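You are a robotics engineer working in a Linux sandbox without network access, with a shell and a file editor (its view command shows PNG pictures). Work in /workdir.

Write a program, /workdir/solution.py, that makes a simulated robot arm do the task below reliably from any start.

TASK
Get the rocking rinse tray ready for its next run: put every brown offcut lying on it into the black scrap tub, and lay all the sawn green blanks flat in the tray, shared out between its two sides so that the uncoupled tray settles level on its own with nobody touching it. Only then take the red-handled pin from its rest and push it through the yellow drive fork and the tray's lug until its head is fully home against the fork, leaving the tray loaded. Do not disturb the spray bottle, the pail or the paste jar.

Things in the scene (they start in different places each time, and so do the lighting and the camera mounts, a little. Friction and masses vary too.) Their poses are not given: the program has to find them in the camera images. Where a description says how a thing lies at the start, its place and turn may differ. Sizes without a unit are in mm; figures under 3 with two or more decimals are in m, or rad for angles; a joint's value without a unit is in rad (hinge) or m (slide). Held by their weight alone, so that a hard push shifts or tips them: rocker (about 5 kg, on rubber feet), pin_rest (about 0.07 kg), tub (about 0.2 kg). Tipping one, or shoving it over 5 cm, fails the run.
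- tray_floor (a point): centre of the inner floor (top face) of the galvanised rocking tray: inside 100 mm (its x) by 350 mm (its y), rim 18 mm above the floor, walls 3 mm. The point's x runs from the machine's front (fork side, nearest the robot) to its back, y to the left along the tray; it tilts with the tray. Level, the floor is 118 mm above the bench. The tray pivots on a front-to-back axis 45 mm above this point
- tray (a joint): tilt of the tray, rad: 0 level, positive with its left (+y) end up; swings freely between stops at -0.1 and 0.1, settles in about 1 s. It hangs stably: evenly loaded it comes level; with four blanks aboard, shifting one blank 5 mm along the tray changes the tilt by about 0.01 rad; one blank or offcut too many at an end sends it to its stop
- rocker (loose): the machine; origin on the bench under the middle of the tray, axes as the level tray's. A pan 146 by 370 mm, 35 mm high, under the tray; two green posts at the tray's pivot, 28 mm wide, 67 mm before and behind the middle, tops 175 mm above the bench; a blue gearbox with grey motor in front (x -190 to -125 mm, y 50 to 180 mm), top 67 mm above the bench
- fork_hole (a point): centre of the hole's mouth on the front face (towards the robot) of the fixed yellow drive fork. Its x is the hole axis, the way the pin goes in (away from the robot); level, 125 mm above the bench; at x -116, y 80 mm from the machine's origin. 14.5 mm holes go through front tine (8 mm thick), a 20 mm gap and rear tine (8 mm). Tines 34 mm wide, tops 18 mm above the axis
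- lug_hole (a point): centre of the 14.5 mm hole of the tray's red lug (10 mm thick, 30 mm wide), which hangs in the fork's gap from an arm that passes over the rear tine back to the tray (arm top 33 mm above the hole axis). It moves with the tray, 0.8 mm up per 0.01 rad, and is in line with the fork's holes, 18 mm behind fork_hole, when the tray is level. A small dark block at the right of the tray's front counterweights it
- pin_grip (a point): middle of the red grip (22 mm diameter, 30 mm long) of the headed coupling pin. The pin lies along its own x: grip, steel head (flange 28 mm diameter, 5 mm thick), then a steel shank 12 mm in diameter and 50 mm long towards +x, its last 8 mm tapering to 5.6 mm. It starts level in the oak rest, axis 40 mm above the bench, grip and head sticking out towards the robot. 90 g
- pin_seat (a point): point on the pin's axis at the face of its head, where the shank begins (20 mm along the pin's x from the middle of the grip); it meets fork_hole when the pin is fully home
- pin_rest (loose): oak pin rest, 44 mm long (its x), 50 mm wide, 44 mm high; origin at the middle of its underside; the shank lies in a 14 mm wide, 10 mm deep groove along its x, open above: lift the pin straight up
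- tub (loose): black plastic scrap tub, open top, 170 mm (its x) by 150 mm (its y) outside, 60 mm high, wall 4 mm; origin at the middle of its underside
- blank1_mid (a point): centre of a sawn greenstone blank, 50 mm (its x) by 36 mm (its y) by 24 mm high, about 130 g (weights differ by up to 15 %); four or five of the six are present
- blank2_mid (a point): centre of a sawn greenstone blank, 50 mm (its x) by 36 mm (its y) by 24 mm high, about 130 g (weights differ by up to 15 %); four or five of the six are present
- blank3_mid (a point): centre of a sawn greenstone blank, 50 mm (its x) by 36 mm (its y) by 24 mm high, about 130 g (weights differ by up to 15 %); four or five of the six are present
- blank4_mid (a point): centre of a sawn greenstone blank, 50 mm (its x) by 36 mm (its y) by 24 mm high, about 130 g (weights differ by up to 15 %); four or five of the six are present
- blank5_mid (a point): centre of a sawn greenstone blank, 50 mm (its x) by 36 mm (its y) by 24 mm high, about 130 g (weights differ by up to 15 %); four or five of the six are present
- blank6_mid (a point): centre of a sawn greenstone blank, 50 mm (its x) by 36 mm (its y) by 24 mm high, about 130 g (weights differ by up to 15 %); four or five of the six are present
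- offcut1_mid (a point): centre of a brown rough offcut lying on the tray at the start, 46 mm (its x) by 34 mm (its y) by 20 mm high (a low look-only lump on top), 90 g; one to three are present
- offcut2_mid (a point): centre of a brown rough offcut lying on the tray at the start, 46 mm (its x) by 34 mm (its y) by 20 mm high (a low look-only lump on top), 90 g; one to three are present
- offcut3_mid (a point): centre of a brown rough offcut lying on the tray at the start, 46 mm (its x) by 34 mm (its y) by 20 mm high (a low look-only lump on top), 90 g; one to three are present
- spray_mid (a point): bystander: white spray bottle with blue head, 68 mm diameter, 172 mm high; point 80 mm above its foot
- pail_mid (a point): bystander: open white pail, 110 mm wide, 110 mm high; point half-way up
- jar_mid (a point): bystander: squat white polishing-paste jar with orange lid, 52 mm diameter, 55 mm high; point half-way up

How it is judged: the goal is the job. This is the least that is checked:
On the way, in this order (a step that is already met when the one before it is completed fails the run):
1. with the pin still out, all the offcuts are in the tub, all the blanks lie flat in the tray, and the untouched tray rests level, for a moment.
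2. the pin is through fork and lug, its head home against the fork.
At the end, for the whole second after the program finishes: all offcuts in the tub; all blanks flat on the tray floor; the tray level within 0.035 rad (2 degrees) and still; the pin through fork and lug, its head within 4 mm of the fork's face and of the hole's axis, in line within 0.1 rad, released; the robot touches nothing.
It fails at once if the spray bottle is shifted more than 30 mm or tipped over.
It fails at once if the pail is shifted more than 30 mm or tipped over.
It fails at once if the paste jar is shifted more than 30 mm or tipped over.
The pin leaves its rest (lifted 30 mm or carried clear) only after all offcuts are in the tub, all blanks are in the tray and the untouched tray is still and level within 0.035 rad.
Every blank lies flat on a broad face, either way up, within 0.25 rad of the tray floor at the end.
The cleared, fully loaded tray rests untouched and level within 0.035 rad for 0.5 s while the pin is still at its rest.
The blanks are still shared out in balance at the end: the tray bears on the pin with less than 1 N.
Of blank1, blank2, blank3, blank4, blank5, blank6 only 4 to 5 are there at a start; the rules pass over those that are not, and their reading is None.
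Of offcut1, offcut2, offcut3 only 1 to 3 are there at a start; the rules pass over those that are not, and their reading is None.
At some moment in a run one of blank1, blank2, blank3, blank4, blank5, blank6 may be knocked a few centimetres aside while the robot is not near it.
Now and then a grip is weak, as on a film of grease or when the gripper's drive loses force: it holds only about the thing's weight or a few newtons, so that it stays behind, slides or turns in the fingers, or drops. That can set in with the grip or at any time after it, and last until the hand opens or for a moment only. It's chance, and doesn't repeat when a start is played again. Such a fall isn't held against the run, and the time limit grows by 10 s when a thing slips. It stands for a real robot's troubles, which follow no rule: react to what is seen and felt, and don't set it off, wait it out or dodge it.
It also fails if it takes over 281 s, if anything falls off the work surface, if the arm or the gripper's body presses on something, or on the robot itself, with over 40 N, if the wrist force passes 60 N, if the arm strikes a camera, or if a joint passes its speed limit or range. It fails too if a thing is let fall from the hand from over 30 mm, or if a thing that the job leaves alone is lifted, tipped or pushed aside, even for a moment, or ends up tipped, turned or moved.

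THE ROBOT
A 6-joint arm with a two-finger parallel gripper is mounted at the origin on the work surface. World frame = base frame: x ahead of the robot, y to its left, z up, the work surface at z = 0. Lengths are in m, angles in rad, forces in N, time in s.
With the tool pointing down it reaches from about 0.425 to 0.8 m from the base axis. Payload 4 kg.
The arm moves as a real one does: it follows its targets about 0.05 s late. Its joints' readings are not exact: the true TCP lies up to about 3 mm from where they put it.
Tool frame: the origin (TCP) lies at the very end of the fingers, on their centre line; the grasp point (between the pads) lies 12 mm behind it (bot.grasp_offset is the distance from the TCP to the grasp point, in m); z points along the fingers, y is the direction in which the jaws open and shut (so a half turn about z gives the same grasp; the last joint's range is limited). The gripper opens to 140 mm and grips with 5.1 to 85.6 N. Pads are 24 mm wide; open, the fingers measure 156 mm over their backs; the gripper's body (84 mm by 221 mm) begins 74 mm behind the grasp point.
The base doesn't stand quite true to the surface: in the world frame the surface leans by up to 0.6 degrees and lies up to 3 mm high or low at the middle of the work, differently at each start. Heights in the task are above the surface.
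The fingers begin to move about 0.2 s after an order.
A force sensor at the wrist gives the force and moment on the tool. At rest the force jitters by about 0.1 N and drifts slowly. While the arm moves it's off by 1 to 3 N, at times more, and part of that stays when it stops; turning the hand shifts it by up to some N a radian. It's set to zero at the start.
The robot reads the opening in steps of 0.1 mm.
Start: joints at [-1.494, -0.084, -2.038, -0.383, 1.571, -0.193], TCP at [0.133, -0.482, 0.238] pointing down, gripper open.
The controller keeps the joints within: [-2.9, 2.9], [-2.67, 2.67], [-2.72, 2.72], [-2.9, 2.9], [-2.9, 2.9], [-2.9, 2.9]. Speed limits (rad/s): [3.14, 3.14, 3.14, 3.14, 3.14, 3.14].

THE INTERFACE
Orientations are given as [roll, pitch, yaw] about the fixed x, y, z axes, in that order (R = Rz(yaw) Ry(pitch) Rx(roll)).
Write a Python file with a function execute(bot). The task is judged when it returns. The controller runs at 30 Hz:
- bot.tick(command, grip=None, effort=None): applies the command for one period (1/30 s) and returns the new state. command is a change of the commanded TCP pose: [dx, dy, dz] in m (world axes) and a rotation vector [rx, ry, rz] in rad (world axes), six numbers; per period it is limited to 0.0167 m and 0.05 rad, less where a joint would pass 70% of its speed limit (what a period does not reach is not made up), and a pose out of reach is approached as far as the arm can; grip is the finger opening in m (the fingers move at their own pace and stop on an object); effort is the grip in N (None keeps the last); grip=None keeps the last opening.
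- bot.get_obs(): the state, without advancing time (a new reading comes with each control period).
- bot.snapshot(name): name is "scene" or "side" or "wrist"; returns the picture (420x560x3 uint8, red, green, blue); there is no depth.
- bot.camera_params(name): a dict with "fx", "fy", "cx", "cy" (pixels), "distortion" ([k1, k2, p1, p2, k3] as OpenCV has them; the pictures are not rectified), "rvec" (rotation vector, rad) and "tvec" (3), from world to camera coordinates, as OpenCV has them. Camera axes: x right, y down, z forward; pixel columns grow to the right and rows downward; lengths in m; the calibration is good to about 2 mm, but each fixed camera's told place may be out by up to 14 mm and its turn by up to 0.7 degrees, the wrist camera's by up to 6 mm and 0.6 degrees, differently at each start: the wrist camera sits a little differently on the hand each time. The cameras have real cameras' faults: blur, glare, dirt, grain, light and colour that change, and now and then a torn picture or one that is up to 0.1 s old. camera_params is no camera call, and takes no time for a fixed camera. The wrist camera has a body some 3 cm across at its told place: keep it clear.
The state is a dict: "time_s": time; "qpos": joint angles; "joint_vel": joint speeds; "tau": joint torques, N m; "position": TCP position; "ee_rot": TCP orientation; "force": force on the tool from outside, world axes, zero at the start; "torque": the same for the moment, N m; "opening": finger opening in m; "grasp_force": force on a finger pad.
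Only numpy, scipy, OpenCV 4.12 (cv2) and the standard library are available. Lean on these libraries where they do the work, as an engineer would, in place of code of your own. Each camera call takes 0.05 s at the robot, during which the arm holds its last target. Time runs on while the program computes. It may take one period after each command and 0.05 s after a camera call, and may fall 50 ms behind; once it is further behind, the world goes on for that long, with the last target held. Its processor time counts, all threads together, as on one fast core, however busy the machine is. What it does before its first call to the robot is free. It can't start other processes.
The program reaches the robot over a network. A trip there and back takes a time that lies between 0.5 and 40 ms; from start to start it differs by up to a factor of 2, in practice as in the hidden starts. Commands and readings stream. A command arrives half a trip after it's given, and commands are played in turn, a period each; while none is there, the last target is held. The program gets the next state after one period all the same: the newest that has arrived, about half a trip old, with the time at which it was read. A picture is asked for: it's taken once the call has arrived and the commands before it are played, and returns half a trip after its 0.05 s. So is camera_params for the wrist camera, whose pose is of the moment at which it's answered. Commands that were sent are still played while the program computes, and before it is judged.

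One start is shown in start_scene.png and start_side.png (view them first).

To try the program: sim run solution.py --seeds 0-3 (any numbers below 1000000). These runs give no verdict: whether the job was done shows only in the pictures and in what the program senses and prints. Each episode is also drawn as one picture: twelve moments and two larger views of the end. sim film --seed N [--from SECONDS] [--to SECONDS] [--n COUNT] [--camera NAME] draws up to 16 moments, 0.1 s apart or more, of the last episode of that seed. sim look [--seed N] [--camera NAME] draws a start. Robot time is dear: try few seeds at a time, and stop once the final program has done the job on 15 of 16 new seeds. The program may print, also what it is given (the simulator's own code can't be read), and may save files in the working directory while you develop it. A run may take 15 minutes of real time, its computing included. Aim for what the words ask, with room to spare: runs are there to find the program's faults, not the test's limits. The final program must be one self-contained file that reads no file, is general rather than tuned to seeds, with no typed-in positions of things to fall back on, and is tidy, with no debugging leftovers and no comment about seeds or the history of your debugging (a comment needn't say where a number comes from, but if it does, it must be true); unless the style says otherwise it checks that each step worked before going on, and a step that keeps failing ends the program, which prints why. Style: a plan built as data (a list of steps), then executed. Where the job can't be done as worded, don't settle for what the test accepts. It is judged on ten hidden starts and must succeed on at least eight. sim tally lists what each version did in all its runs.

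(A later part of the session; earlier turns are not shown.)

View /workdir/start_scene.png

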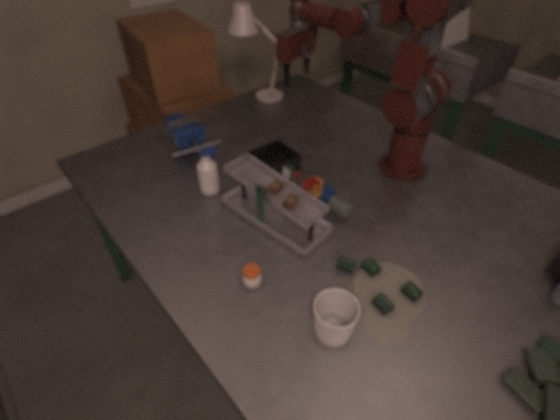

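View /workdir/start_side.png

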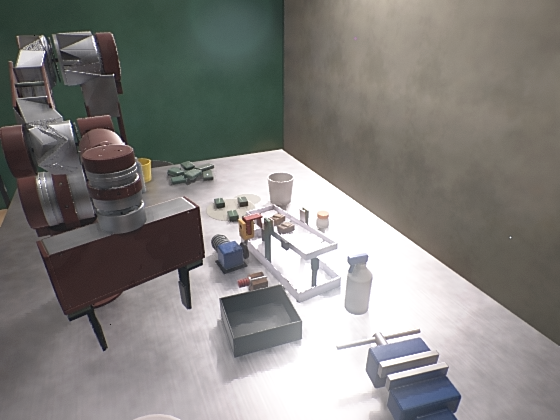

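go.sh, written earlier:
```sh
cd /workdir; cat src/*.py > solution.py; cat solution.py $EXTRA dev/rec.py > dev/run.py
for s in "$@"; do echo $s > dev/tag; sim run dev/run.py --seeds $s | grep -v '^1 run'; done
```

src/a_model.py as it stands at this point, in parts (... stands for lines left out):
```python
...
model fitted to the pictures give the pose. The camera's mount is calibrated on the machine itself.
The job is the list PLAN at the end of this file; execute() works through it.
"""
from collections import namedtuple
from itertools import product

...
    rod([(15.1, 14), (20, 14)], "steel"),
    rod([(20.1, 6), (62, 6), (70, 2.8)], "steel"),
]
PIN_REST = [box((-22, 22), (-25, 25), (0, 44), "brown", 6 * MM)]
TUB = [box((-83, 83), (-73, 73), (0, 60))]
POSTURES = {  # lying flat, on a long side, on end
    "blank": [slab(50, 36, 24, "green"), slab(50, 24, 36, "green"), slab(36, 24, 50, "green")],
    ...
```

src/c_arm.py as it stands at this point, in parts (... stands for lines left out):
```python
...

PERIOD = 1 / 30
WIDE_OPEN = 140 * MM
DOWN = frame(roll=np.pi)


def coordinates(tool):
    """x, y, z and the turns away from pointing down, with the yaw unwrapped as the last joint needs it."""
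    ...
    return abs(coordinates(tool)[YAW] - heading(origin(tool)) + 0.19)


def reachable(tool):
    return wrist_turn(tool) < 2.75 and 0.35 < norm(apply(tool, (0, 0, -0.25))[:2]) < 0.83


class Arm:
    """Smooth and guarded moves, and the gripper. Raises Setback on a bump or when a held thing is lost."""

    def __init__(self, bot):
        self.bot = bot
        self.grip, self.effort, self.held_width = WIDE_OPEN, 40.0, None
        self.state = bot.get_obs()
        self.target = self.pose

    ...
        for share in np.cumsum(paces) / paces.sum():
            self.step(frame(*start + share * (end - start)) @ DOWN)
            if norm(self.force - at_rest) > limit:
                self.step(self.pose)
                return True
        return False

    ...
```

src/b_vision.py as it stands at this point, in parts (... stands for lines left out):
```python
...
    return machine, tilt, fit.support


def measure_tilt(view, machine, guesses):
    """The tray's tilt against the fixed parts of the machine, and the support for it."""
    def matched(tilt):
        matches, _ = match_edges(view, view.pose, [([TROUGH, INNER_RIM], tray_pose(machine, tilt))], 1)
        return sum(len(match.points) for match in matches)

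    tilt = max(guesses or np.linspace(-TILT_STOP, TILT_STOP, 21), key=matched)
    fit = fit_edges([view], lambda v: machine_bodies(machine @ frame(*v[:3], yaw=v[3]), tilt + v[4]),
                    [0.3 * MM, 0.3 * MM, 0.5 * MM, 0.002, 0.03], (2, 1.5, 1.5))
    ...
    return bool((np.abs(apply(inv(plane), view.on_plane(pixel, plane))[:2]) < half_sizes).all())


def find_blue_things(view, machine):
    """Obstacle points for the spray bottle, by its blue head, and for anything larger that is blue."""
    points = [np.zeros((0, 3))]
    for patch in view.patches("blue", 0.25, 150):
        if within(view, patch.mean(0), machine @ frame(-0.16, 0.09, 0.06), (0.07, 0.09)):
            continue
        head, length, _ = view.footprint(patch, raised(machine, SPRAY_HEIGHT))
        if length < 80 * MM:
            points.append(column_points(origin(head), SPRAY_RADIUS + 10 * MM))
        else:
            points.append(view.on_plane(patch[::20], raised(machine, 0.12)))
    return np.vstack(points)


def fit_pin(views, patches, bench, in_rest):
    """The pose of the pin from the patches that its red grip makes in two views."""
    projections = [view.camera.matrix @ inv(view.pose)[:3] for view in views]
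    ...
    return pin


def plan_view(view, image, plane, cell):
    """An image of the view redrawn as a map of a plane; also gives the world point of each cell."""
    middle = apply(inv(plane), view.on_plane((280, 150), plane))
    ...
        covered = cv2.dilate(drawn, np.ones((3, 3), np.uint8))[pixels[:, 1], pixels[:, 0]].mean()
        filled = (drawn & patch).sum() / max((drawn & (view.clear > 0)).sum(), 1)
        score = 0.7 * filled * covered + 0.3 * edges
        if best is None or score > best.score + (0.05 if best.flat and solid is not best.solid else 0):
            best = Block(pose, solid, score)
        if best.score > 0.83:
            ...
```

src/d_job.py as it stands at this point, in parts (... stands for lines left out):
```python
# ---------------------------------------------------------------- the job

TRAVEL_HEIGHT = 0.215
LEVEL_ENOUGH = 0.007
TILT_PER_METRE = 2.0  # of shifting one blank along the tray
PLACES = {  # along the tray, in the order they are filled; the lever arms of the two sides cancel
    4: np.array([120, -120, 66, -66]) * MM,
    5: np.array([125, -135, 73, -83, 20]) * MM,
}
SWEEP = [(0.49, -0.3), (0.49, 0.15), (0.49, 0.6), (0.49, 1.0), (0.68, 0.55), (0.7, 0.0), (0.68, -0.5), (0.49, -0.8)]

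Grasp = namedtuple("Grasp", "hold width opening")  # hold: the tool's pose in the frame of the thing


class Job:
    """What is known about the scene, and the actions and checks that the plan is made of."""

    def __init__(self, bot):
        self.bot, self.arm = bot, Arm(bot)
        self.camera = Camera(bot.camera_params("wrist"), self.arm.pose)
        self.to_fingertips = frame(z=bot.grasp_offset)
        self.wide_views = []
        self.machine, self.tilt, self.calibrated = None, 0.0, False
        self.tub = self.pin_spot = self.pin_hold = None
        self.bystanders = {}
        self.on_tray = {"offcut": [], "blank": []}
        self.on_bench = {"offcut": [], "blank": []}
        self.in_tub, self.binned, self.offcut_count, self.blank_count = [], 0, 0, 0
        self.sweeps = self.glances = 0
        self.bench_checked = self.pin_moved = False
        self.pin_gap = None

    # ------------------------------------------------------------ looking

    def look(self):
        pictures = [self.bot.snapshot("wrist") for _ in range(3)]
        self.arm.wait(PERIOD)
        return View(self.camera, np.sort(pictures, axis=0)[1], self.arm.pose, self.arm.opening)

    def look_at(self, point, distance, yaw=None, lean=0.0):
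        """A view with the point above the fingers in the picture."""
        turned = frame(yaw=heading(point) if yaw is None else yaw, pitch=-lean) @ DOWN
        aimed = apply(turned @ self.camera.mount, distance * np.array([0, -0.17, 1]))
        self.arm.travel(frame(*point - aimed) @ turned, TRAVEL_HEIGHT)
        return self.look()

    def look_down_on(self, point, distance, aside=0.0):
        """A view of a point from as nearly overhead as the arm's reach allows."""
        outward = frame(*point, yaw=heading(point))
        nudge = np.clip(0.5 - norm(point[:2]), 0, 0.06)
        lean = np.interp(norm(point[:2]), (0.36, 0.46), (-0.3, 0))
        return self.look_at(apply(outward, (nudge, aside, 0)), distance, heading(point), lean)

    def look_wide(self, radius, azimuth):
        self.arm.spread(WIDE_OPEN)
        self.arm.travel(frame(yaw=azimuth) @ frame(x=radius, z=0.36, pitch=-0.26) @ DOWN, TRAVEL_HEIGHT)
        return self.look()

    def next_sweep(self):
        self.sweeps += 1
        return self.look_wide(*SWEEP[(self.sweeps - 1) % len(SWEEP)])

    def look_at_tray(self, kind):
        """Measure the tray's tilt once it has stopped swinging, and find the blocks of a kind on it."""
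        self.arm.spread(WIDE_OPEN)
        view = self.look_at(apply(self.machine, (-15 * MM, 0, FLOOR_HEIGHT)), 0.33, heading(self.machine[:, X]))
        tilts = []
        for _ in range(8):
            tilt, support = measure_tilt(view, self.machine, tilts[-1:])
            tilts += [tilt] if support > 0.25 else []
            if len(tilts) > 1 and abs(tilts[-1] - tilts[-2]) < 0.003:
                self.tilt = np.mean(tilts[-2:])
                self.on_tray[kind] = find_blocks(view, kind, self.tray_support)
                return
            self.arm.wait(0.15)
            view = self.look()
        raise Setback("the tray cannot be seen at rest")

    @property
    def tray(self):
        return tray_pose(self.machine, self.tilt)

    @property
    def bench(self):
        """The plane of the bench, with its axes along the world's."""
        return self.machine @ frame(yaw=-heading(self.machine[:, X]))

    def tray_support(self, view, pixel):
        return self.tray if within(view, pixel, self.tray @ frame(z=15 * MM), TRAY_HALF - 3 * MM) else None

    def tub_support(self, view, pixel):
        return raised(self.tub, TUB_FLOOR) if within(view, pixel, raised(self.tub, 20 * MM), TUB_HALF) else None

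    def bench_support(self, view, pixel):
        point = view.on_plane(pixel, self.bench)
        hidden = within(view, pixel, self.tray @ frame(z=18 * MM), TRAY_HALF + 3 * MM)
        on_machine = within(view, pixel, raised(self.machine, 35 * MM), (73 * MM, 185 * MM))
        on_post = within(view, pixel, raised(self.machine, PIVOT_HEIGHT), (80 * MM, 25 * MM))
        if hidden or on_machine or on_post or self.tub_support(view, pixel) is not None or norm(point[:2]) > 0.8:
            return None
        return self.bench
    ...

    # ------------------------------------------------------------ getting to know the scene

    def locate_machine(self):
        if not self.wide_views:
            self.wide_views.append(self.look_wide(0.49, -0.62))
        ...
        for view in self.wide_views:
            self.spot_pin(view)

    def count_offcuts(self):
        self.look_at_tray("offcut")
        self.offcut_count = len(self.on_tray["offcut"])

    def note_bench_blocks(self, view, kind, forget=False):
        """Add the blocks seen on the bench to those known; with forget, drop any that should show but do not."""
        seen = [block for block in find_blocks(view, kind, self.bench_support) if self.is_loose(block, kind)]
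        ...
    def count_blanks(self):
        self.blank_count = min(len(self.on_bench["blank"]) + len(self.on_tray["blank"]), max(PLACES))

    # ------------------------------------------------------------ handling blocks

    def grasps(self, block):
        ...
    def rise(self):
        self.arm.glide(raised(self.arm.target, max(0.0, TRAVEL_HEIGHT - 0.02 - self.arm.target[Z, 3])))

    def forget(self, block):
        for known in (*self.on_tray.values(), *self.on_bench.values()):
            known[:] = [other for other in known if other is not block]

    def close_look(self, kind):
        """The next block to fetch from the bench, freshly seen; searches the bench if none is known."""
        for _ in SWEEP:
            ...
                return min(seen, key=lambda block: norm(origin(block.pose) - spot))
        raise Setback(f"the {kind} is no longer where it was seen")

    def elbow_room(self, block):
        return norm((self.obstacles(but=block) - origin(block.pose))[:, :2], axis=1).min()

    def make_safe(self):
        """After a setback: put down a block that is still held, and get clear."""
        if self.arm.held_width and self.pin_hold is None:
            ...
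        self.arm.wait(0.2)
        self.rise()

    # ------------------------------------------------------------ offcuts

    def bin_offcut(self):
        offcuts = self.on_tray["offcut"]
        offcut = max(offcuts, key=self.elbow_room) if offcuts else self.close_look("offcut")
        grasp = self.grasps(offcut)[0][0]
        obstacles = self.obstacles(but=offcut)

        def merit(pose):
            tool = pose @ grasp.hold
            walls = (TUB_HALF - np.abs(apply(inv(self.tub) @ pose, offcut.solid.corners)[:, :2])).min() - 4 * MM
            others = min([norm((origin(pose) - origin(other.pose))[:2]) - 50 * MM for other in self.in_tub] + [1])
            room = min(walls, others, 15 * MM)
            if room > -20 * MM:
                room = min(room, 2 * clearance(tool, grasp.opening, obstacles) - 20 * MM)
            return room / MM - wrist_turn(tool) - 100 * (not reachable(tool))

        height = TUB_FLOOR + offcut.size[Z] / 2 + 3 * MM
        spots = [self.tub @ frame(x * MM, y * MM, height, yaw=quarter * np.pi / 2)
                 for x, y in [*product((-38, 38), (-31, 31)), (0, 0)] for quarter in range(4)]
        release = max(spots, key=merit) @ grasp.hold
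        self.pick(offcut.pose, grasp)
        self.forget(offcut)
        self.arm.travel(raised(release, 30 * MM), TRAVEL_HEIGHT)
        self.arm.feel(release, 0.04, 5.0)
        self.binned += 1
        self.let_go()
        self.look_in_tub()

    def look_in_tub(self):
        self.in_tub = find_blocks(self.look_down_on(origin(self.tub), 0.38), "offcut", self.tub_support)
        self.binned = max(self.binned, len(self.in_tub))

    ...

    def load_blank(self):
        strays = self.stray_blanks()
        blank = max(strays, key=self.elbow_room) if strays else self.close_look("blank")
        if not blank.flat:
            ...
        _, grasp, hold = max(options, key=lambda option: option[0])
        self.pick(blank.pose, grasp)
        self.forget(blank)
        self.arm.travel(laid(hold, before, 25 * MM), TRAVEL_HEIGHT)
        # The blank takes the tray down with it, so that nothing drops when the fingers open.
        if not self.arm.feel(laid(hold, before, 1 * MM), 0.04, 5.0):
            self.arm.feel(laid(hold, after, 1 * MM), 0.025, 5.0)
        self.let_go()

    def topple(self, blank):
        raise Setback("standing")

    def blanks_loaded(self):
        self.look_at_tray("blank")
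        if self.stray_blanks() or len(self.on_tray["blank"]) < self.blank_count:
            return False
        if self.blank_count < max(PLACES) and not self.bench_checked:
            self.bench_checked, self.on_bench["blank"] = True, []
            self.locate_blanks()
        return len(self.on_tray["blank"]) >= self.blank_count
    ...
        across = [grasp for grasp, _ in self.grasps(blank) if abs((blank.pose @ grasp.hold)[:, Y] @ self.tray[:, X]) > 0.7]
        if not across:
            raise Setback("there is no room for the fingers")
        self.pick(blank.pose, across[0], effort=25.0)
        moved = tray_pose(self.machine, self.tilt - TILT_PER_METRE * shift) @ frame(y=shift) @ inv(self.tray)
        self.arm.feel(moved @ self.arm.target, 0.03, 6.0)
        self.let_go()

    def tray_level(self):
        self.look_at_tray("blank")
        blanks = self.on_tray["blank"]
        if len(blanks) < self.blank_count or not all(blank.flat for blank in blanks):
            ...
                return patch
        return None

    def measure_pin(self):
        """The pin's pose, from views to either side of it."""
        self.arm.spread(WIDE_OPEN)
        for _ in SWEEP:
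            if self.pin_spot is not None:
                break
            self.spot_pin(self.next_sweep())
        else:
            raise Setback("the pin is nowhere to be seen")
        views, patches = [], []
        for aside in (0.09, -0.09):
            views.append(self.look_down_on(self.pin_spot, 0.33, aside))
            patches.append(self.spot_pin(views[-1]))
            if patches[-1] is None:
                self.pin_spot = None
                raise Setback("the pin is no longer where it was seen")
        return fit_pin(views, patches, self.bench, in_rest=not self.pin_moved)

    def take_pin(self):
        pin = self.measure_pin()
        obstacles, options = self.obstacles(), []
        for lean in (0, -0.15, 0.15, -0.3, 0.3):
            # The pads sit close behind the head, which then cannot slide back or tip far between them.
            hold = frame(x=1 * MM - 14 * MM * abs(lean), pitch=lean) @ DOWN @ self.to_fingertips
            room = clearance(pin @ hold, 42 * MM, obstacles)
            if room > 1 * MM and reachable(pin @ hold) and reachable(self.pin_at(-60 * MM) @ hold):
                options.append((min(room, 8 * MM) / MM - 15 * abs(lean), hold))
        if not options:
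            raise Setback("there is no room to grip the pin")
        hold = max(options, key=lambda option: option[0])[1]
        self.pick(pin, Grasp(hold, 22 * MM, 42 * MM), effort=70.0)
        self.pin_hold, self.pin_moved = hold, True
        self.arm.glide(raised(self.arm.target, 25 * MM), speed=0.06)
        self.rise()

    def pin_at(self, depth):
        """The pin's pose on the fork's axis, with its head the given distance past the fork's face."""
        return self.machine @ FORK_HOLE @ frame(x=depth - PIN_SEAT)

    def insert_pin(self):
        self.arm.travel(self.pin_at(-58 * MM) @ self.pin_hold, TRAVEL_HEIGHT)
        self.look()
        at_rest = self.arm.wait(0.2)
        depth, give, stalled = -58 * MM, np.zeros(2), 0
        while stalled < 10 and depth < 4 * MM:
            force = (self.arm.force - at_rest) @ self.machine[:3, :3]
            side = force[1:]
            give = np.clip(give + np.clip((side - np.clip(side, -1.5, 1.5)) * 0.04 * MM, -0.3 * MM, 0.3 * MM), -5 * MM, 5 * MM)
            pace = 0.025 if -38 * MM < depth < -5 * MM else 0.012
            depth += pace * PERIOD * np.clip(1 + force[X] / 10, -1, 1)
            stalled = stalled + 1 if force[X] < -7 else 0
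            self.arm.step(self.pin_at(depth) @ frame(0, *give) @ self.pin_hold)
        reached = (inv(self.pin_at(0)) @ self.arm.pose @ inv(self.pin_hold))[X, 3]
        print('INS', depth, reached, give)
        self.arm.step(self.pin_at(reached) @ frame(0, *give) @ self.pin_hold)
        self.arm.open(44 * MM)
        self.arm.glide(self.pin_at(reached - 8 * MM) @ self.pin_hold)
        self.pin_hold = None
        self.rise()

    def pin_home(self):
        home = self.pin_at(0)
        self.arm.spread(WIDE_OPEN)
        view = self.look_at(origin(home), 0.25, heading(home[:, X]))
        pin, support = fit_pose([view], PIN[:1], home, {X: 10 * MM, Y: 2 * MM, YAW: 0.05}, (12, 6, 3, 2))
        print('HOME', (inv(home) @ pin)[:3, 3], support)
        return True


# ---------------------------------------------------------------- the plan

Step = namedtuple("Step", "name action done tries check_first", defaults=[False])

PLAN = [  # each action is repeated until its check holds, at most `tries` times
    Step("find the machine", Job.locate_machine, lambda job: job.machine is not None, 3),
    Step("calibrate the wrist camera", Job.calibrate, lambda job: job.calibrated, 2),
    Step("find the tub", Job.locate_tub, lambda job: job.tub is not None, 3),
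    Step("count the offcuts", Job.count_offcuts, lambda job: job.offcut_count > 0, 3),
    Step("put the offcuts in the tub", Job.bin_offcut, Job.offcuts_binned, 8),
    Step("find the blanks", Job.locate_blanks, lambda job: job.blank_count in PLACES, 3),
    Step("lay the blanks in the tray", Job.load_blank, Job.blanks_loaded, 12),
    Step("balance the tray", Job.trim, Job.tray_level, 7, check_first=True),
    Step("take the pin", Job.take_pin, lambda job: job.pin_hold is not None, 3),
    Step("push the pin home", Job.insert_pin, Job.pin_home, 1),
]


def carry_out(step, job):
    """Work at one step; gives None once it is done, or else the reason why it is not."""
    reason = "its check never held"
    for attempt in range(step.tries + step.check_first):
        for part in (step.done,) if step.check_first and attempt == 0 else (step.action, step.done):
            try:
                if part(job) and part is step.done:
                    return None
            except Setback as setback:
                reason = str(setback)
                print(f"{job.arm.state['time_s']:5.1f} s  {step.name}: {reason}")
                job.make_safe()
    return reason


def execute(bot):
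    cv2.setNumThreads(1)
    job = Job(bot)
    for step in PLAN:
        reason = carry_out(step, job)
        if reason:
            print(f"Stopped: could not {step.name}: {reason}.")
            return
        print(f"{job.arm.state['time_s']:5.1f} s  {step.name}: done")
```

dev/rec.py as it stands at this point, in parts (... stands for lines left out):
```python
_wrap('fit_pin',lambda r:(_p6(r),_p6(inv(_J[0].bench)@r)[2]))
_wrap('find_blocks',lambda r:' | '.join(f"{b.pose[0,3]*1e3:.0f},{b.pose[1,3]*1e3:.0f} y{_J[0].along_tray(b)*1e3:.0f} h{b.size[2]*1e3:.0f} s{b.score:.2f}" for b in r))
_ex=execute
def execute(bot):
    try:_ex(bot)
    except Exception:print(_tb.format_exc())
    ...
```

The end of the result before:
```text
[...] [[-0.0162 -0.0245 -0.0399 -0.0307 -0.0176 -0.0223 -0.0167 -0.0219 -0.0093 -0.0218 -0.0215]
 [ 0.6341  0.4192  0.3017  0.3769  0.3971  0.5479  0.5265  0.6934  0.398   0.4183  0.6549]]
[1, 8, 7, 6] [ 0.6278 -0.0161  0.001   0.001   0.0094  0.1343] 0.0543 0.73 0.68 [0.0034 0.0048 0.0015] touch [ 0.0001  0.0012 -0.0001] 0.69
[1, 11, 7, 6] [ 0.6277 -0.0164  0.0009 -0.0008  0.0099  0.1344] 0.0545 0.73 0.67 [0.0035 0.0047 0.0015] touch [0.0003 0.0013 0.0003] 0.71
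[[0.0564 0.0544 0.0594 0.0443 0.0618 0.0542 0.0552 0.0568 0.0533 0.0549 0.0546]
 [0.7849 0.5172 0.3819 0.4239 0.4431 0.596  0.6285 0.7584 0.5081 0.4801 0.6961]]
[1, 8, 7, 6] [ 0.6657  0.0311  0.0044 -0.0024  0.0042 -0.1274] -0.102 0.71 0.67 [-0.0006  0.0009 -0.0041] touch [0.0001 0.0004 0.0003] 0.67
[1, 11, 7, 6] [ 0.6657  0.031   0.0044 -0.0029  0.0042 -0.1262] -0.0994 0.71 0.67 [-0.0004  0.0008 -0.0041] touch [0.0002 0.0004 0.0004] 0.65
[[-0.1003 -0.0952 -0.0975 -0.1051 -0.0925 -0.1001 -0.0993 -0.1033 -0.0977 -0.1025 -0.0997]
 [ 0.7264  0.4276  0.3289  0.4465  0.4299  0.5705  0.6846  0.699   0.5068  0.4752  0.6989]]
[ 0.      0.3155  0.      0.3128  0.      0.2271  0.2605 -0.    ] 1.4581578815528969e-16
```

```bash
cd /workdir; python3 - <<'E'
exec(open('dev/ed.py').read())
with F('a_model.py') as f:
    f.r('PIN_REST = [box((-22, 22), (-25, 25), (0, 44), "brown", 6 * MM)]\n','')
with F('c_arm.py') as f:
    f.between("def reachable","class Arm",'''def reachable(tool):
    """Whether the last joint is in range and the elbow is neither folded up nor stretched out."""
    wrist = apply(tool, (0, 0, -TOOL_LINK))
    radius = norm(wrist[:2])
    lean = np.arctan2(tool[:2, Z] @ wrist[:2] / radius, -tool[Z, Z])
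    out = np.sqrt(max(radius ** 2 - SIDE_OFFSET ** 2, 0)) - WRIST_LINK * np.cos(lean)
    up = wrist[Z] - WRIST_LINK * np.sin(lean) - SHOULDER_HEIGHT
    return wrist_turn(tool) < 2.7 and out > 0.11 and up > -0.13 and 0.165 < np.hypot(out, up) < 0.61


''')
    f.r("DOWN = frame(roll=np.pi)\n","DOWN = frame(roll=np.pi)\nSHOULDER_HEIGHT, SIDE_OFFSET, WRIST_LINK, TOOL_LINK = 0.305, 0.096, 0.227, 0.26\n")
    f.r('''                self.step(self.pose)
                return True''','''                self.step(frame(*(start - end)[:3] / norm((start - end)[:3]) * 0.5 * MM) @ self.pose)
                return True''')
with F('b_vision.py') as f:
    f.between("def fit_pin","def plan_view",'''def fit_pin(views, patches, bench):
    """The pose of the pin, and the support for it, from the patches that its red grip makes in two views."""
    def matched(pose):
        return sum(len(match.points) for view in views for match in match_edges(view, view.pose, [(PIN, pose)], 2)[0])

    projections = [view.camera.matrix @ inv(view.pose)[:3] for view in views]
    point = cv2.triangulatePoints(*projections, *(patch.mean(0) for patch in patches)).ravel()
    middle = apply(inv(bench), point[:3] / point[3])
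    guesses = sorted((bench @ frame(*middle, yaw=yaw) for yaw in np.arange(0, 2 * np.pi, 0.15)), key=matched)[-4:]
    free = {X: 3 * MM, Y: 3 * MM, Z: 3 * MM, YAW: 0.1}
    pin, support = max((fit_pose(views, PIN, guess, {**free, PITCH: 0.15}, (4, 3, 2)) for guess in guesses),
                       key=lambda fit: fit[1])
    local = inv(bench) @ pin
    if abs(local[Z, 3] - PIN_REST_HEIGHT) < 4 * MM and abs(local[Z, X]) < 0.12:
        level = bench @ frame(*origin(local)[:2], PIN_REST_HEIGHT, yaw=heading(local[:, X]))
        return fit_pose(views, PIN, level, {**free, Z: 0.4 * MM}, (3, 2))
    return pin, support


''')
    f.r("(0.05 if best.flat","(0.08 if best.flat")
with F('d_job.py') as f:
    f.between("        self.wide_views = []","    # ------------------------------------------------------------ looking",'''        self.wide_views = []
        self.machine, self.tilt, self.calibrated, self.tub = None, 0.0, False, None
        self.bystanders = {}  # obstacle points by name
        self.brown_things = []  # where there is brown that is no offcut: the pin's rest, the jar's lid
        self.on_tray = {"offcut": [], "blank": []}
        self.on_bench = {"offcut": [], "blank": []}
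        self.in_tub, self.binned, self.offcut_count, self.blank_count = [], 0, 0, 0
        self.blank_spots, self.bench_checked = [], False
        self.picked_from = self.lost_at = None
        self.pin_spot = self.pin_hold = None
        self.tries = Counter()

    def vary(self, options):
        """The next of the options in turn, so that a second try is not the same as the first."""
        self.tries[options] += 1
        return options[(self.tries[options] - 1) % len(options)]

''')
    f.r("SWEEP = [","SWEEP = (");f.r("(0.49, -0.8)]","(0.49, -0.8))")
    f.between("    def look_at(self","    @property\n    def tray(",'''    def look_at(self, point, distance, yaw=None, lean=0.0):
        """A view with the point above the fingers in the picture, leaning as nearly as asked as reach allows."""
        self.arm.spread(WIDE_OPEN)
        for change in (0, -0.1, 0.1, -0.2, 0.2, -0.3, 0.3, -0.45):
            turned = frame(yaw=heading(point) if yaw is None else yaw, pitch=-lean - change) @ DOWN
            tool = frame(*point - apply(turned @ self.camera.mount, distance * np.array([0, -0.17, 1]))) @ turned
            if reachable(tool):
                return self.look_from(tool)
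        raise Setback("the camera cannot be brought there")

    def look_from(self, tool):
        self.arm.spread(WIDE_OPEN)
        self.arm.travel(raised(tool, max(0.0, CLEAR_HEIGHT - tool[Z, 3])), CLEAR_HEIGHT)
        return self.look()

    def look_down_on(self, point, aside=0.0):
        """A view from about overhead, as close as the hand can get while it stays above everything."""
        return self.look_at(apply(frame(*point, yaw=heading(point)), (0, aside, 0)), 0.375 - point[Z], heading(point))

    def look_wide(self, radius, azimuth):
        return self.look_from(frame(yaw=azimuth) @ frame(x=radius, z=0.38, pitch=-0.26) @ DOWN)

    def searching_views(self):
        """Views of the place where something was last lost, and then of the whole bench."""
        if self.lost_at is not None:
            spot, self.lost_at = self.lost_at, None
            yield self.look_wide(np.clip(norm(spot[:2]) - 0.1, 0.47, 0.66), heading(spot))
        for _ in SWEEP:
            yield self.look_wide(*self.vary(SWEEP))

    def tray_view(self):
        """From a little in front, because from overhead the pan's edges fall on the tray's."""
        return self.look_at(apply(self.machine, (-30 * MM, 0, 138 * MM)), 0.33, heading(self.machine[:, X]), 0.2)

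    def look_at_tray(self, kind, steady=0.01):
        """Measure the tray's tilt once it has stopped swinging, and find the blocks of a kind on it."""
        view, tilts = self.tray_view(), []
        for _ in range(8):
            tilt, support = measure_tilt(view, self.machine)
            tilts += [np.clip(tilt, -TILT_STOP, TILT_STOP)] if support > 0.25 else []
            if len(tilts) > 1 and abs(tilts[-1] - tilts[-2]) < steady:
                break
            view = self.look()
        else:
            raise Setback("the tray cannot be seen at rest")
        self.tilt = np.mean(tilts[-2:])
        self.on_tray[kind] = [block if block.flat else self.second_look(block, kind)
                              for block in find_blocks(view, kind, self.tray_support)]

    def second_look(self, block, kind):
        """A block on the tray seen afresh from overhead, where its postures cannot be confused."""
        spot = origin(block.pose)
        seen = find_blocks(self.look_down_on(spot), kind, self.tray_support)
        return nearest(seen, spot, 25 * MM) or block

''')
    f.r("\n\nclass Job:",'''

def apart(point, other):
    return norm((point - other)[:2])


def nearest(blocks, point, limit):
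    close = [block for block in blocks if apart(origin(block.pose), point) < limit]
    return min(close, key=lambda block: apart(origin(block.pose), point), default=None)


class Job:''')
    f.r("TRAVEL_HEIGHT = 0.215\n","CLEAR_HEIGHT, CARRY_HEIGHT = 0.195, 0.215  # of the fingertips, empty and loaded\n")
    f.r("norm(point[:2]) > 0.8:","norm(point[:2]) > 0.78:")
    f.between("    def locate_machine","    def count_offcuts",'''    def survey(self):
        """Wide views of the right and the middle of the bench, and a first fix on the machine."""
        shift = self.vary((0.0, 0.15, -0.15))
        self.wide_views = [self.look_wide(0.49, -0.7), self.look_wide(0.65, -0.45), self.look_wide(0.56, shift)]
        machine, tilt, support = find_machine(self.wide_views[-1])
        if support > 0.3:
            self.machine, self.tilt = machine, tilt

    def calibrate(self):
        """View the machine with the hand turned different ways, which shows up errors in the camera's mount."""
        views = self.wide_views[-1:]
        for ahead, distance, turn, lean in ((-30 * MM, 0.36, -1.0, 0.2), (-60 * MM, 0.33, -2.2, -0.1)):
            point = apply(self.machine, (ahead, 0, 138 * MM))
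            views.append(self.look_at(point, distance, heading(point) + turn, lean))
        views.append(self.tray_view())
        self.machine, self.tilt, support = fit_mount(views, self.machine, self.tilt)
        self.calibrated = support > 0.35
        self.wide_views = views[1:] + self.wide_views

    def locate_tub(self):
        """Find the tub and the spray bottle beside it; note the pin and the brown things in passing."""
        extra = self.vary((None, (0.52, -0.9), (0.6, -0.6)))
        views = [self.look_wide(*extra)] if extra else self.wide_views[-3:-1]
        tub, score = max((find_tub(view, self.bench) for view in views), key=lambda found: found[1])
        if score > 0.45:
            self.tub = tub
        for view in self.wide_views + views:
            for name, points in find_blue_things(view, self.machine):
                self.bystanders[name] = points
            self.spot_pin(view)
            self.brown_things += [view.on_plane(patch.mean(0), raised(self.bench, 45 * MM))
                                  for patch in view.patches("brown", 0.18, 150)
                                  if self.tray_support(view, patch.mean(0)) is None]

''')
    f.between("    def note_bench_blocks","    # ------------------------------------------------------------ handling blocks",'''    def note_bench_blocks(self, view, kind):
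        """Bring the list of blocks on the bench up to date with those that a view shows whole."""
        seen = [block for block in find_blocks(view, kind, self.bench_support)
                if view.sees(apply(block.pose, block.solid.corners))
                and (kind == "blank" or all(apart(origin(block.pose), thing) > 35 * MM for thing in self.brown_things))]
        self.on_bench[kind] = [old for old in self.on_bench[kind] if not nearest(seen, origin(old.pose), 25 * MM)] + seen
        return seen

    def locate_blanks(self):
        """Look the bench over from two places, as glare can hide a blank from one."""
        shift = self.vary((0.0, -0.12, 0.1))
        views = [self.look_wide(0.62, 0.45 - shift), self.look_wide(0.49, 0.7 + shift)]
        self.on_bench["blank"] = []
        for view in views:
            self.note_bench_blocks(view, "blank")
        rim, score = find_pail(views[0], self.bench)
        if score > 0.25:
            self.bystanders.setdefault("pail", column_points(rim, PAIL_RADIUS + 5 * MM))
        self.blank_spots += [origin(blank.pose) for blank in self.on_bench["blank"]]
        self.blank_count = min(len(self.on_bench["blank"]) + len(self.on_tray["blank"]), max(PLACES))

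''')
    f.between("    def pick(","    def forget",'''    def pick(self, pose, grasp, effort=20.0):
        """Grip the thing at a pose, without lifting it yet."""
        tool = pose @ grasp.hold
        self.arm.spread(grasp.opening)
        self.arm.wait(0.2)
        self.arm.travel(raised(tool, 27 * MM), CLEAR_HEIGHT)
        if self.arm.feel(tool, 0.03, 6.0) and self.arm.pose[Z, 3] > tool[Z, 3] + 4 * MM:
            raise Setback("the fingers met something on the way down")
        self.arm.close_on(grasp.width, effort)
        self.picked_from = tool

    def lower_to(self, tool, guarded=20 * MM):
        """Carry what is held to a pose, feeling the last of the way down; says whether it landed early."""
        self.arm.travel(raised(tool, guarded), CARRY_HEIGHT)
        return self.arm.feel(tool, 0.03, 5.0)

    def let_go(self):
        self.picked_from = self.pin_hold = None
        self.arm.open(self.arm.opening + 8 * MM)
        self.rise()

    def rise(self):
        self.arm.glide(raised(self.arm.target, max(0.0, CLEAR_HEIGHT - self.arm.target[Z, 3])))

''')
    f.between("    def close_look","    def elbow_room",'''    def next_on_bench(self, kind):
        """The next block to fetch from the bench, freshly seen; searches the bench if none is known."""
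        if not self.on_bench[kind] and not any(self.note_bench_blocks(view, kind) for view in self.searching_views()):
            raise Setback(f"one {kind} is nowhere to be seen")
        known = max(self.on_bench[kind], key=self.elbow_room)
        self.forget(known)
        for aside in (0.0, 0.12, -0.12):
            seen = self.note_bench_blocks(self.look_down_on(origin(known.pose), aside), kind)
            block = nearest(seen, origin(known.pose), 0.1)
            if block:
                return block
        raise Setback(f"the {kind} is no longer where it was seen")

''')
    f.s=f.s.replace("self.close_look(","self.next_on_bench(")
    f.between("    def make_safe","    # ------------------------------------------------------------ offcuts",'''    def parking_pose(self, holds, opening, but=None):
        """A free place on the bench where blanks lay, and the tool pose over it, for the best of some holds."""
        obstacles, options = self.obstacles(but), []
        spots = sorted(self.blank_spots, key=lambda spot: -norm((obstacles - spot)[:, :2], axis=1).min())
        for rank, spot in enumerate(spots[:3]):
            for hold, quarter in product(holds, range(4)):
                place = self.bench @ frame(*apply(inv(self.bench), spot)[:2], yaw=heading(spot) + quarter * np.pi / 2)
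                tool = place @ hold
                if reachable(tool) and reachable(raised(tool, CARRY_HEIGHT)) and clearance(tool, opening, obstacles) > 10 * MM:
                    options.append((wrist_turn(tool) + 3 * tool[Z, Z] + rank, place, tool))
        if not options:
            raise Setback("there is nowhere to put it down")
        return min(options, key=lambda option: option[0])[1:]

    def make_safe(self):
        """After a setback: put back a block that is still held, note where one was lost, and get clear."""
        self.arm.settle()
        if not self.arm.held_width:
            if self.picked_from is not None:
                self.lost_at = origin(self.arm.pose)
            self.picked_from = self.pin_hold = None
        elif self.pin_hold is None:
            self.lower_to(self.picked_from, 40 * MM)
            self.let_go()
        self.rise()

''')
    f.between("        def merit(pose):","        self.binned += 1",'''        def merit(pose):
            tool = pose @ grasp.hold
            room = clearance(tool, grasp.width + 8 * MM, obstacles) if reachable(tool) else 0.0
            walls = (TUB_HALF - np.abs(apply(inv(self.tub) @ pose, offcut.solid.corners)[:, :2])).min()
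            others = min([apart(origin(pose), origin(other.pose)) - 50 * MM for other in self.in_tub] + [10 * MM])
            if room < 3 * MM or walls < 8 * MM:
                return -np.inf
            return (min(room, walls, 20 * MM) + others) / MM - wrist_turn(tool)

        height = TUB_FLOOR + offcut.size[Z] / 2 + 4 * MM
        spot = max((self.tub @ frame(x * MM, y * MM, height, yaw=quarter * np.pi / 2)
                    for x, y, quarter in product((-38, 0, 38), (-31, 0, 31), range(4))), key=merit)
        if merit(spot) == -np.inf:
            raise Setback("there is no room for the hand over the tub")
        self.pick(offcut.pose, grasp)
        self.forget(offcut)
        self.lower_to(spot @ grasp.hold)
''')
    f.r("origin(self.tub), 0.38)","origin(self.tub))")
    f.r('''        self.arm.travel(laid(hold, before, 25 * MM), TRAVEL_HEIGHT)
''','')
    f.r("if not self.arm.feel(laid(hold, before, 1 * MM), 0.04, 5.0):","if not self.lower_to(laid(hold, before, 3 * MM)):")
    f.r("laid(hold, after, 1 * MM), 0.025, 5.0)","laid(hold, after, 1.5 * MM), 0.02, 5.0)")
    f.r('''        raise Setback("standing")
''','''        """Lay a standing blank flat: set it on the bench leaning well past its balance, and let it go."""
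        tip = 1.0
        landing = (blank.size[Z] * np.cos(tip) + blank.size[Y] * np.sin(tip)) / 2 + 3 * MM
        for grasp, _ in sorted(self.grasps(blank), key=lambda option: -option[0].hold[Z, Z].round(2)):
            holds = [frame(z=landing, roll=roll) @ grasp.hold for roll in (tip, -tip)]
            holds = [hold for hold in holds if hold[Z, Z] < -0.5]
            if grasp.width == blank.size[X]:
                place, tool = self.parking_pose(holds, grasp.opening, but=blank)
                self.pick(blank.pose, grasp)
                self.forget(blank)
                self.lower_to(tool)
                self.let_go()
                self.on_bench["blank"].append(Block(raised(place, 12 * MM), POSTURES["blank"][0], 0.0))
                return
        raise Setback("there is no room to lay a standing blank flat")
''')
    f.r('''self.bench_checked, self.on_bench["blank"] = True, []''','self.bench_checked = True')
    f.r(", effort=25.0)",")")
    f.r('''        self.look_at_tray("blank")
        blanks =''','''        self.look_at_tray("blank", steady=0.002)
        blanks =''')
    f.between("    def measure_pin","# ---------------------------------------------------------------- the plan",'''    def measure_pin(self):
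        """The pin's pose, from views to either side of it."""
        if self.pin_spot is None and all(self.spot_pin(view) is None for view in self.searching_views()):
            raise Setback("the pin is nowhere to be seen")
        spot, self.pin_spot = self.pin_spot, None
        sightings = []
        for aside in (0.09, -0.09, 0.0, -0.17, 0.17):
            view = self.look_down_on(spot, aside)
            patch = self.spot_pin(view)
            sightings += [] if patch is None else [(view, patch)]
            if len(sightings) > 1:
                pin, support = fit_pin(*zip(*sightings[-2:]), self.bench)
                if support > 0.3:
                    return pin
        self.pin_spot = None
        raise Setback("the pin cannot be made out")

    def pin_at(self, depth):
        """The pin's pose on the fork's axis, with its head the given distance past the fork's face."""
        return self.machine @ FORK_HOLE @ frame(x=depth - PIN_SEAT)

    def in_fork(self, pin):
        tip = apply(inv(self.machine @ FORK_HOLE) @ pin, (PIN_TIP, 0, 0))
        return tip[X] > 5 * MM and norm(tip[1:]) < 12 * MM

    def take_pin(self):
        pin = self.measure_pin()
        obstacles, options = self.obstacles(), []
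        lift = max(0.0, 17 * MM - (inv(self.bench) @ pin)[Z, 3])
        for lean in (0, -0.15, 0.15, -0.3, 0.3):
            # The pads sit close behind the head, which then cannot slide back or tip far between them.
            hold = frame(x=1.5 * MM - 14 * MM * abs(lean), z=lift, pitch=lean) @ DOWN @ self.to_fingertips
            room = clearance(pin @ hold, PIN_OPENING, obstacles)
            if room > 1 * MM and reachable(pin @ hold) and reachable(self.pin_at(STAND_OFF) @ hold):
                options.append((min(room, 8 * MM) / MM - 15 * abs(lean), hold))
        if not options:
            raise Setback("the pin lies where it cannot be gripped")
        hold = max(options, key=lambda option: option[0])[1]
        self.pick(pin, Grasp(hold, 22 * MM, PIN_OPENING), effort=60.0)
        self.pin_hold, self.pin_spot = hold, None
        if not self.in_fork(pin):
            self.arm.glide(raised(self.arm.target, 25 * MM), speed=0.06)
            self.rise()

    def push_pin(self, depth):
        """Advance the pin from a depth until it stalls, yielding to side forces; gives the depth reached."""
        at_rest, give, stalled = self.arm.wait(0.2), np.zeros(2), 0
        for _ in range(round(9 / PERIOD)):
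            force = (self.arm.force - at_rest) @ self.machine[:3, :3]
            pressure = force[1:] - np.clip(force[1:], -2, 2)
            give = np.clip(give + np.clip(0.03 * MM * pressure, -0.2 * MM, 0.2 * MM), -5 * MM, 5 * MM)
            pace = 0.02 if -41 * MM < depth < -4 * MM else 0.008
            depth += pace * PERIOD * np.clip(1 + force[X] / 10, -1, 1)
            stalled = stalled + 1 if force[X] < -6 else max(stalled - 1, 0)
            self.arm.step(self.pin_at(depth) @ frame(0, *give) @ self.pin_hold)
            if stalled > (6 if depth > -3 * MM else 30) or depth > 8 * MM:
                break
        return (inv(self.pin_at(0)) @ self.arm.pose @ inv(self.pin_hold))[X, 3], stalled > 0

    def back_off(self, distance):
        self.arm.glide(frame(*-distance * self.machine[:3, X]) @ self.arm.target, speed=0.08)

    def insert_pin(self):
        if self.pin_hold is None:
            self.take_pin()
        pin = self.arm.pose @ inv(self.pin_hold)
        if self.in_fork(pin):
            start = (inv(self.pin_at(0)) @ pin)[X, 3]
            self.arm.glide(self.pin_at(start) @ self.pin_hold)
        else:
            start = STAND_OFF
            self.arm.travel(self.pin_at(start - 12 * MM) @ self.pin_hold, CARRY_HEIGHT)
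            self.look()
            self.arm.feel(self.pin_at(start) @ self.pin_hold, 0.02, 5.0)
        reached, stalled = self.push_pin(start)
        print('INS', reached, stalled, (inv(self.pin_at(0)) @ self.arm.pose @ inv(self.pin_hold))[:3, 3])
        if stalled and reached > -20 * MM:
            self.arm.open(PIN_OPENING)
            self.back_off(8 * MM)
            self.picked_from = self.pin_hold = None
            self.rise()
            return
        self.back_off(reached - STAND_OFF + 12 * MM)
        self.lay_pin_down()
        raise Setback("the pin missed the hole")

    def lay_pin_down(self):
        """Put the pin on the bench, to grip it afresh."""
        place, tool = self.parking_pose([frame(z=20 * MM) @ self.pin_hold], PIN_OPENING)
        self.arm.travel(raised(tool, 70 * MM), CARRY_HEIGHT + 40 * MM)
        self.arm.effort = 10.0  # lets a pin that hangs askew turn level as it lands
        self.arm.feel(tool, 0.03, 8.0)
        self.pin_spot = origin(place)
        self.let_go()

    def pin_home(self):
        if self.pin_hold is not None:
            return False
        home = self.pin_at(0)
        view = self.look_at(origin(home), 0.25, heading(home[:, X]))
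        for patch in self.grip_patches(view):
            short = -apply(inv(home), view.on_plane(patch.mean(0), home))
            if abs(short[Y]) < 8 * MM and -10 * MM < short[X] < 50 * MM:
                pin, support = fit_pose([view], PIN[:1], self.pin_at(-short[X]), {X: 3 * MM, Y: 2 * MM, YAW: 0.05})
                print('HOME', (inv(home) @ pin)[:3, 3], support)
                self.pin_spot = origin(pin)
                return support > 0.3 and norm(origin(inv(home) @ pin)) < 2.5 * MM
        return False


''')
    f.r("LEVEL_ENOUGH = 0.007\n","LEVEL_ENOUGH = 0.007\nPIN_OPENING, STAND_OFF = 42 * MM, -54 * MM\n")
    f.r("Job.locate_machine","Job.survey")
    f.r("job.tub is not None, 3",'job.tub is not None and "spray" in job.bystanders, 3')
    f.r("job.blank_count in PLACES, 3",'job.blank_count in PLACES and "pail" in job.bystanders, 3')
    f.r("Job.pin_home, 1","Job.pin_home, 4")
    f.between("def carry_out","def execute",'''def attempt(part, job, step, setbacks):
    """Run a step's action or check; after a setback, report it and make the arm safe."""
    for call in (part, Job.make_safe, Job.make_safe):
        try:
            return call(job)
        except Setback as setback:
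            setbacks.append(str(setback))
            print(f"{job.arm.state['time_s']:5.1f} s  {step.name}: {setback}")
    return None


def carry_out(step, job):
    """Work at one step; gives None once it is done, or else the reason why it is not."""
    setbacks = ["its check never held"]
    if step.check_first and attempt(step.done, job, step, setbacks):
        return None
    for _ in range(step.tries):
        attempt(step.action, job, step, setbacks)
        if attempt(step.done, job, step, setbacks):
            return None
    return setbacks[-1]


''')
with F('a_model.py') as f: f.r("import namedtuple","import Counter, namedtuple")
with F('b_vision.py') as f:
    f.r("machine, guesses):","machine):");f.r("max(guesses or np.linspace","max(np.linspace")
    f.between("def find_blue_things","def fit_pin",'''def find_blue_things(view, machine):
    """Names and obstacle points for the spray bottle, by its blue head, and for the larger blue vice."""
    for patch in view.patches("blue", 0.25, 300):
        if within(view, patch.mean(0), machine @ frame(*GEARBOX.corners.mean(0)), (0.07, 0.07)):
            continue
        head, length, width = view.footprint(patch, raised(machine, SPRAY_HEIGHT))
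        if length > 80 * MM:
            yield "vice", view.on_plane(patch[::20], raised(machine, 0.1))
        elif length > 35 * MM and view.sees(apply(head, np.array(list(product((-1, 1), (-1, 1), [0]))) * (length, width, 0) / 1.8)):
            yield "spray", column_points(origin(head), SPRAY_RADIUS + 12 * MM)


''')
E
sed -i "s/_wrap('fit_pin'.*/_wrap('fit_pin',lambda r:(_p6(r[0]),_p6(inv(_J[0].bench)@r[0])[2],r[1]))/" dev/rec.py
time bash dev/go.sh 0; cat data/r0.txt
```

```text
seed 0: ran (225.94 s, 4.15 s of it while the program computed)
  peaks (forces smoothed over 0.04 s; joint_speed as a share of its limit): {'wrist_N': 9.98, 'joint_speed': 0.61}
  printed:
      5.7 s  find the machine: done
     13.3 s  calibrate the wrist camera: done
     13.3 s  find the tub: done
     15.2 s  count the offcuts: done
     29.1 s  put the offcuts in the tub: done
     32.8 s  find the blanks: done
    108.2 s  lay the blanks in the tray: done
    114.9 s  balance the tray: done
    124.3 s  take the pin: done
    INS -0.04692242986322342 True [-0.0469  0.0002 -0.0019]
    138.6 s  push the pin home: the pin missed the hole
    INS -0.048403954036251556 True [-0.0484  0.0002 -0.0009]
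    166.7 s  push the pin home: the pin missed the hole
    INS -0.048338202013721576 True [-0.0483  0.0002 -0.001 ]
    194.3 s  push the pin home: the pin missed the hole
    INS -0.048310628945478655 True [-0.0483  0.0001 -0.001 ]
    221.7 s  push the pin home: the pin missed the hole
    Stopped: could not push the pin home: the pin missed the hole.
seed 0 drawn, picture: /workdir/pics/film_11_0.png
   5.7 v2 find_machine (array([ 0.6141, -0.1475,  0.008 ,  0.    ,  0.    , -0.1447]), 0.0358, 0.54)
  13.3 v5 fit_mount (array([ 0.6192, -0.1483,  0.0033,  0.0037,  0.0014, -0.1451]), -0.0215, 0.6)
  13.3 v5 find_tub (array([ 0.5384, -0.453 ,  0.0022,  0.    ,  0.    ,  3.0543]), 0.74)
  13.3 v5 find_tub (array([ 0.5408, -0.4508,  0.0022,  0.    ,  0.    ,  3.0543]), 0.58)
  14.9 v6 measure_tilt [-0.0221  0.6408]
  15.2 v7 measure_tilt [-0.022   0.6413]
  15.2 v7 find_blocks 634,-135 y17 h20 s0.75
  27.1 v8 find_blocks 536,-483 y-340 h20 s0.84
  28.9 v9 measure_tilt [-0.0085  0.6431]
  29.1 v10 measure_tilt [-0.0085  0.6619]
  29.1 v10 find_blocks 
  32.8 v12 find_blocks 494,343 y470 h24 s0.78
  32.8 v12 find_blocks 494,343 y469 h24 s0.85 | 442,253 y373 h24 s0.78 | 500,491 y617 h24 s0.70 | 359,431 y536 h24 s0.77
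  32.8 v12 find_pail (array([0.763 , 0.2497, 0.1147]), 0.53)
  34.6 v13 find_blocks 494,341 y468 h24 s0.81 | 441,254 y374 h24 s0.76 | 358,432 y538 h24 s0.87
  48.9 v14 measure_tilt [-0.1027  0.6502]
  49.2 v15 measure_tilt [-0.1032  0.636 ]
  49.2 v15 find_blocks 635,-35 y118 h24 s0.69
  52.1 v16 find_blocks 423,350 y477 h36 s0.72 | 500,492 y628 h24 s0.83
  66.0 v17 measure_tilt [-0.0183  0.6201]
  66.3 v18 measure_tilt [-0.0184  0.6232]
  66.3 v18 find_blocks 636,-31 y120 h36 s0.79 | 602,-268 y-120 h24 s0.69
  68.0 v19 find_blocks 636,-31 y120 h24 s0.92
  69.9 v20 find_blocks 440,254 y375 h24 s0.76 | 428,351 y469 h24 s0.77
  83.6 v21 measure_tilt [-0.1019  0.5957]
  83.9 v22 measure_tilt [-0.1023  0.6101]
  83.9 v22 find_blocks 631,-83 y70 h24 s0.68 | 635,-35 y118 h24 s0.65 | 604,-276 y-126 h24 s0.65
  86.1 v23 find_blocks 440,254 y385 h24 s0.84
  99.1 v24 measure_tilt [0.0053 0.6078]
  99.3 v25 measure_tilt [0.0049 0.6135]
  99.3 v25 find_blocks 631,-83 y67 h24 s0.72 | 636,-30 y120 h36 s0.78 | 609,-212 y-64 h50 s0.80 | 602,-269 y-121 h36 s0.72
 101.0 v26 find_blocks 636,-30 y120 h24 s0.92 | 627,-88 y61 h24 s0.71
 102.6 v27 find_blocks 609,-214 y-66 h24 s0.87 | 628,-83 y67 h24 s0.66 | 601,-271 y-123 h24 s0.69
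 103.8 v28 find_blocks 602,-267 y-119 h24 s0.83 | 609,-210 y-62 h24 s0.71 | 628,-82 y67 h24 s0.65
 108.2 v30 find_blocks 
 108.2 v30 find_blocks 
 108.2 v30 find_pail (array([0.7634, 0.2506, 0.1147]), 0.56)
 110.1 v31 measure_tilt [0.0051 0.6014]
 110.3 v32 measure_tilt [0.0065 0.6007]
 110.3 v32 find_blocks 631,-83 y67 h24 s0.71 | 639,-31 y120 h36 s0.75 | 608,-212 y-64 h50 s0.79 | 605,-269 y-121 h36 s0.73
 112.1 v33 find_blocks 636,-30 y120 h24 s0.93 | 627,-88 y61 h24 s0.70
 113.7 v34 find_blocks 609,-214 y-66 h24 s0.84 | 628,-83 y67 h24 s0.63 | 601,-271 y-124 h24 s0.71
 114.9 v35 find_blocks 602,-267 y-119 h24 s0.82 | 609,-210 y-62 h24 s0.70 | 628,-82 y67 h24 s0.66
 118.3 v37 fit_pin (array([ 0.4239, -0.1557,  0.0433,  0.0039,  0.0001,  0.1902]), np.float64(0.03982462481608026), np.float64(0.6593406593406593))
 145.4 v41 fit_pin (array([0.3608, 0.4309, 0.0237, 0.0032, 0.0468, 0.8525]), np.float64(0.01798294202277396), np.float64(0.6666666666666666))
 173.4 v45 fit_pin (array([0.3607, 0.4312, 0.0237, 0.0032, 0.0524, 0.852 ]), np.float64(0.017910113564052806), np.float64(0.6352941176470588))
 200.8 v49 fit_pin (array([0.3603, 0.4311, 0.0238, 0.0032, 0.0494, 0.8499]), np.float64(0.018033084607390393), np.float64(0.6222222222222222))

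real	5m33.453s
user	0m0.058s
sys	0m0.014s
```

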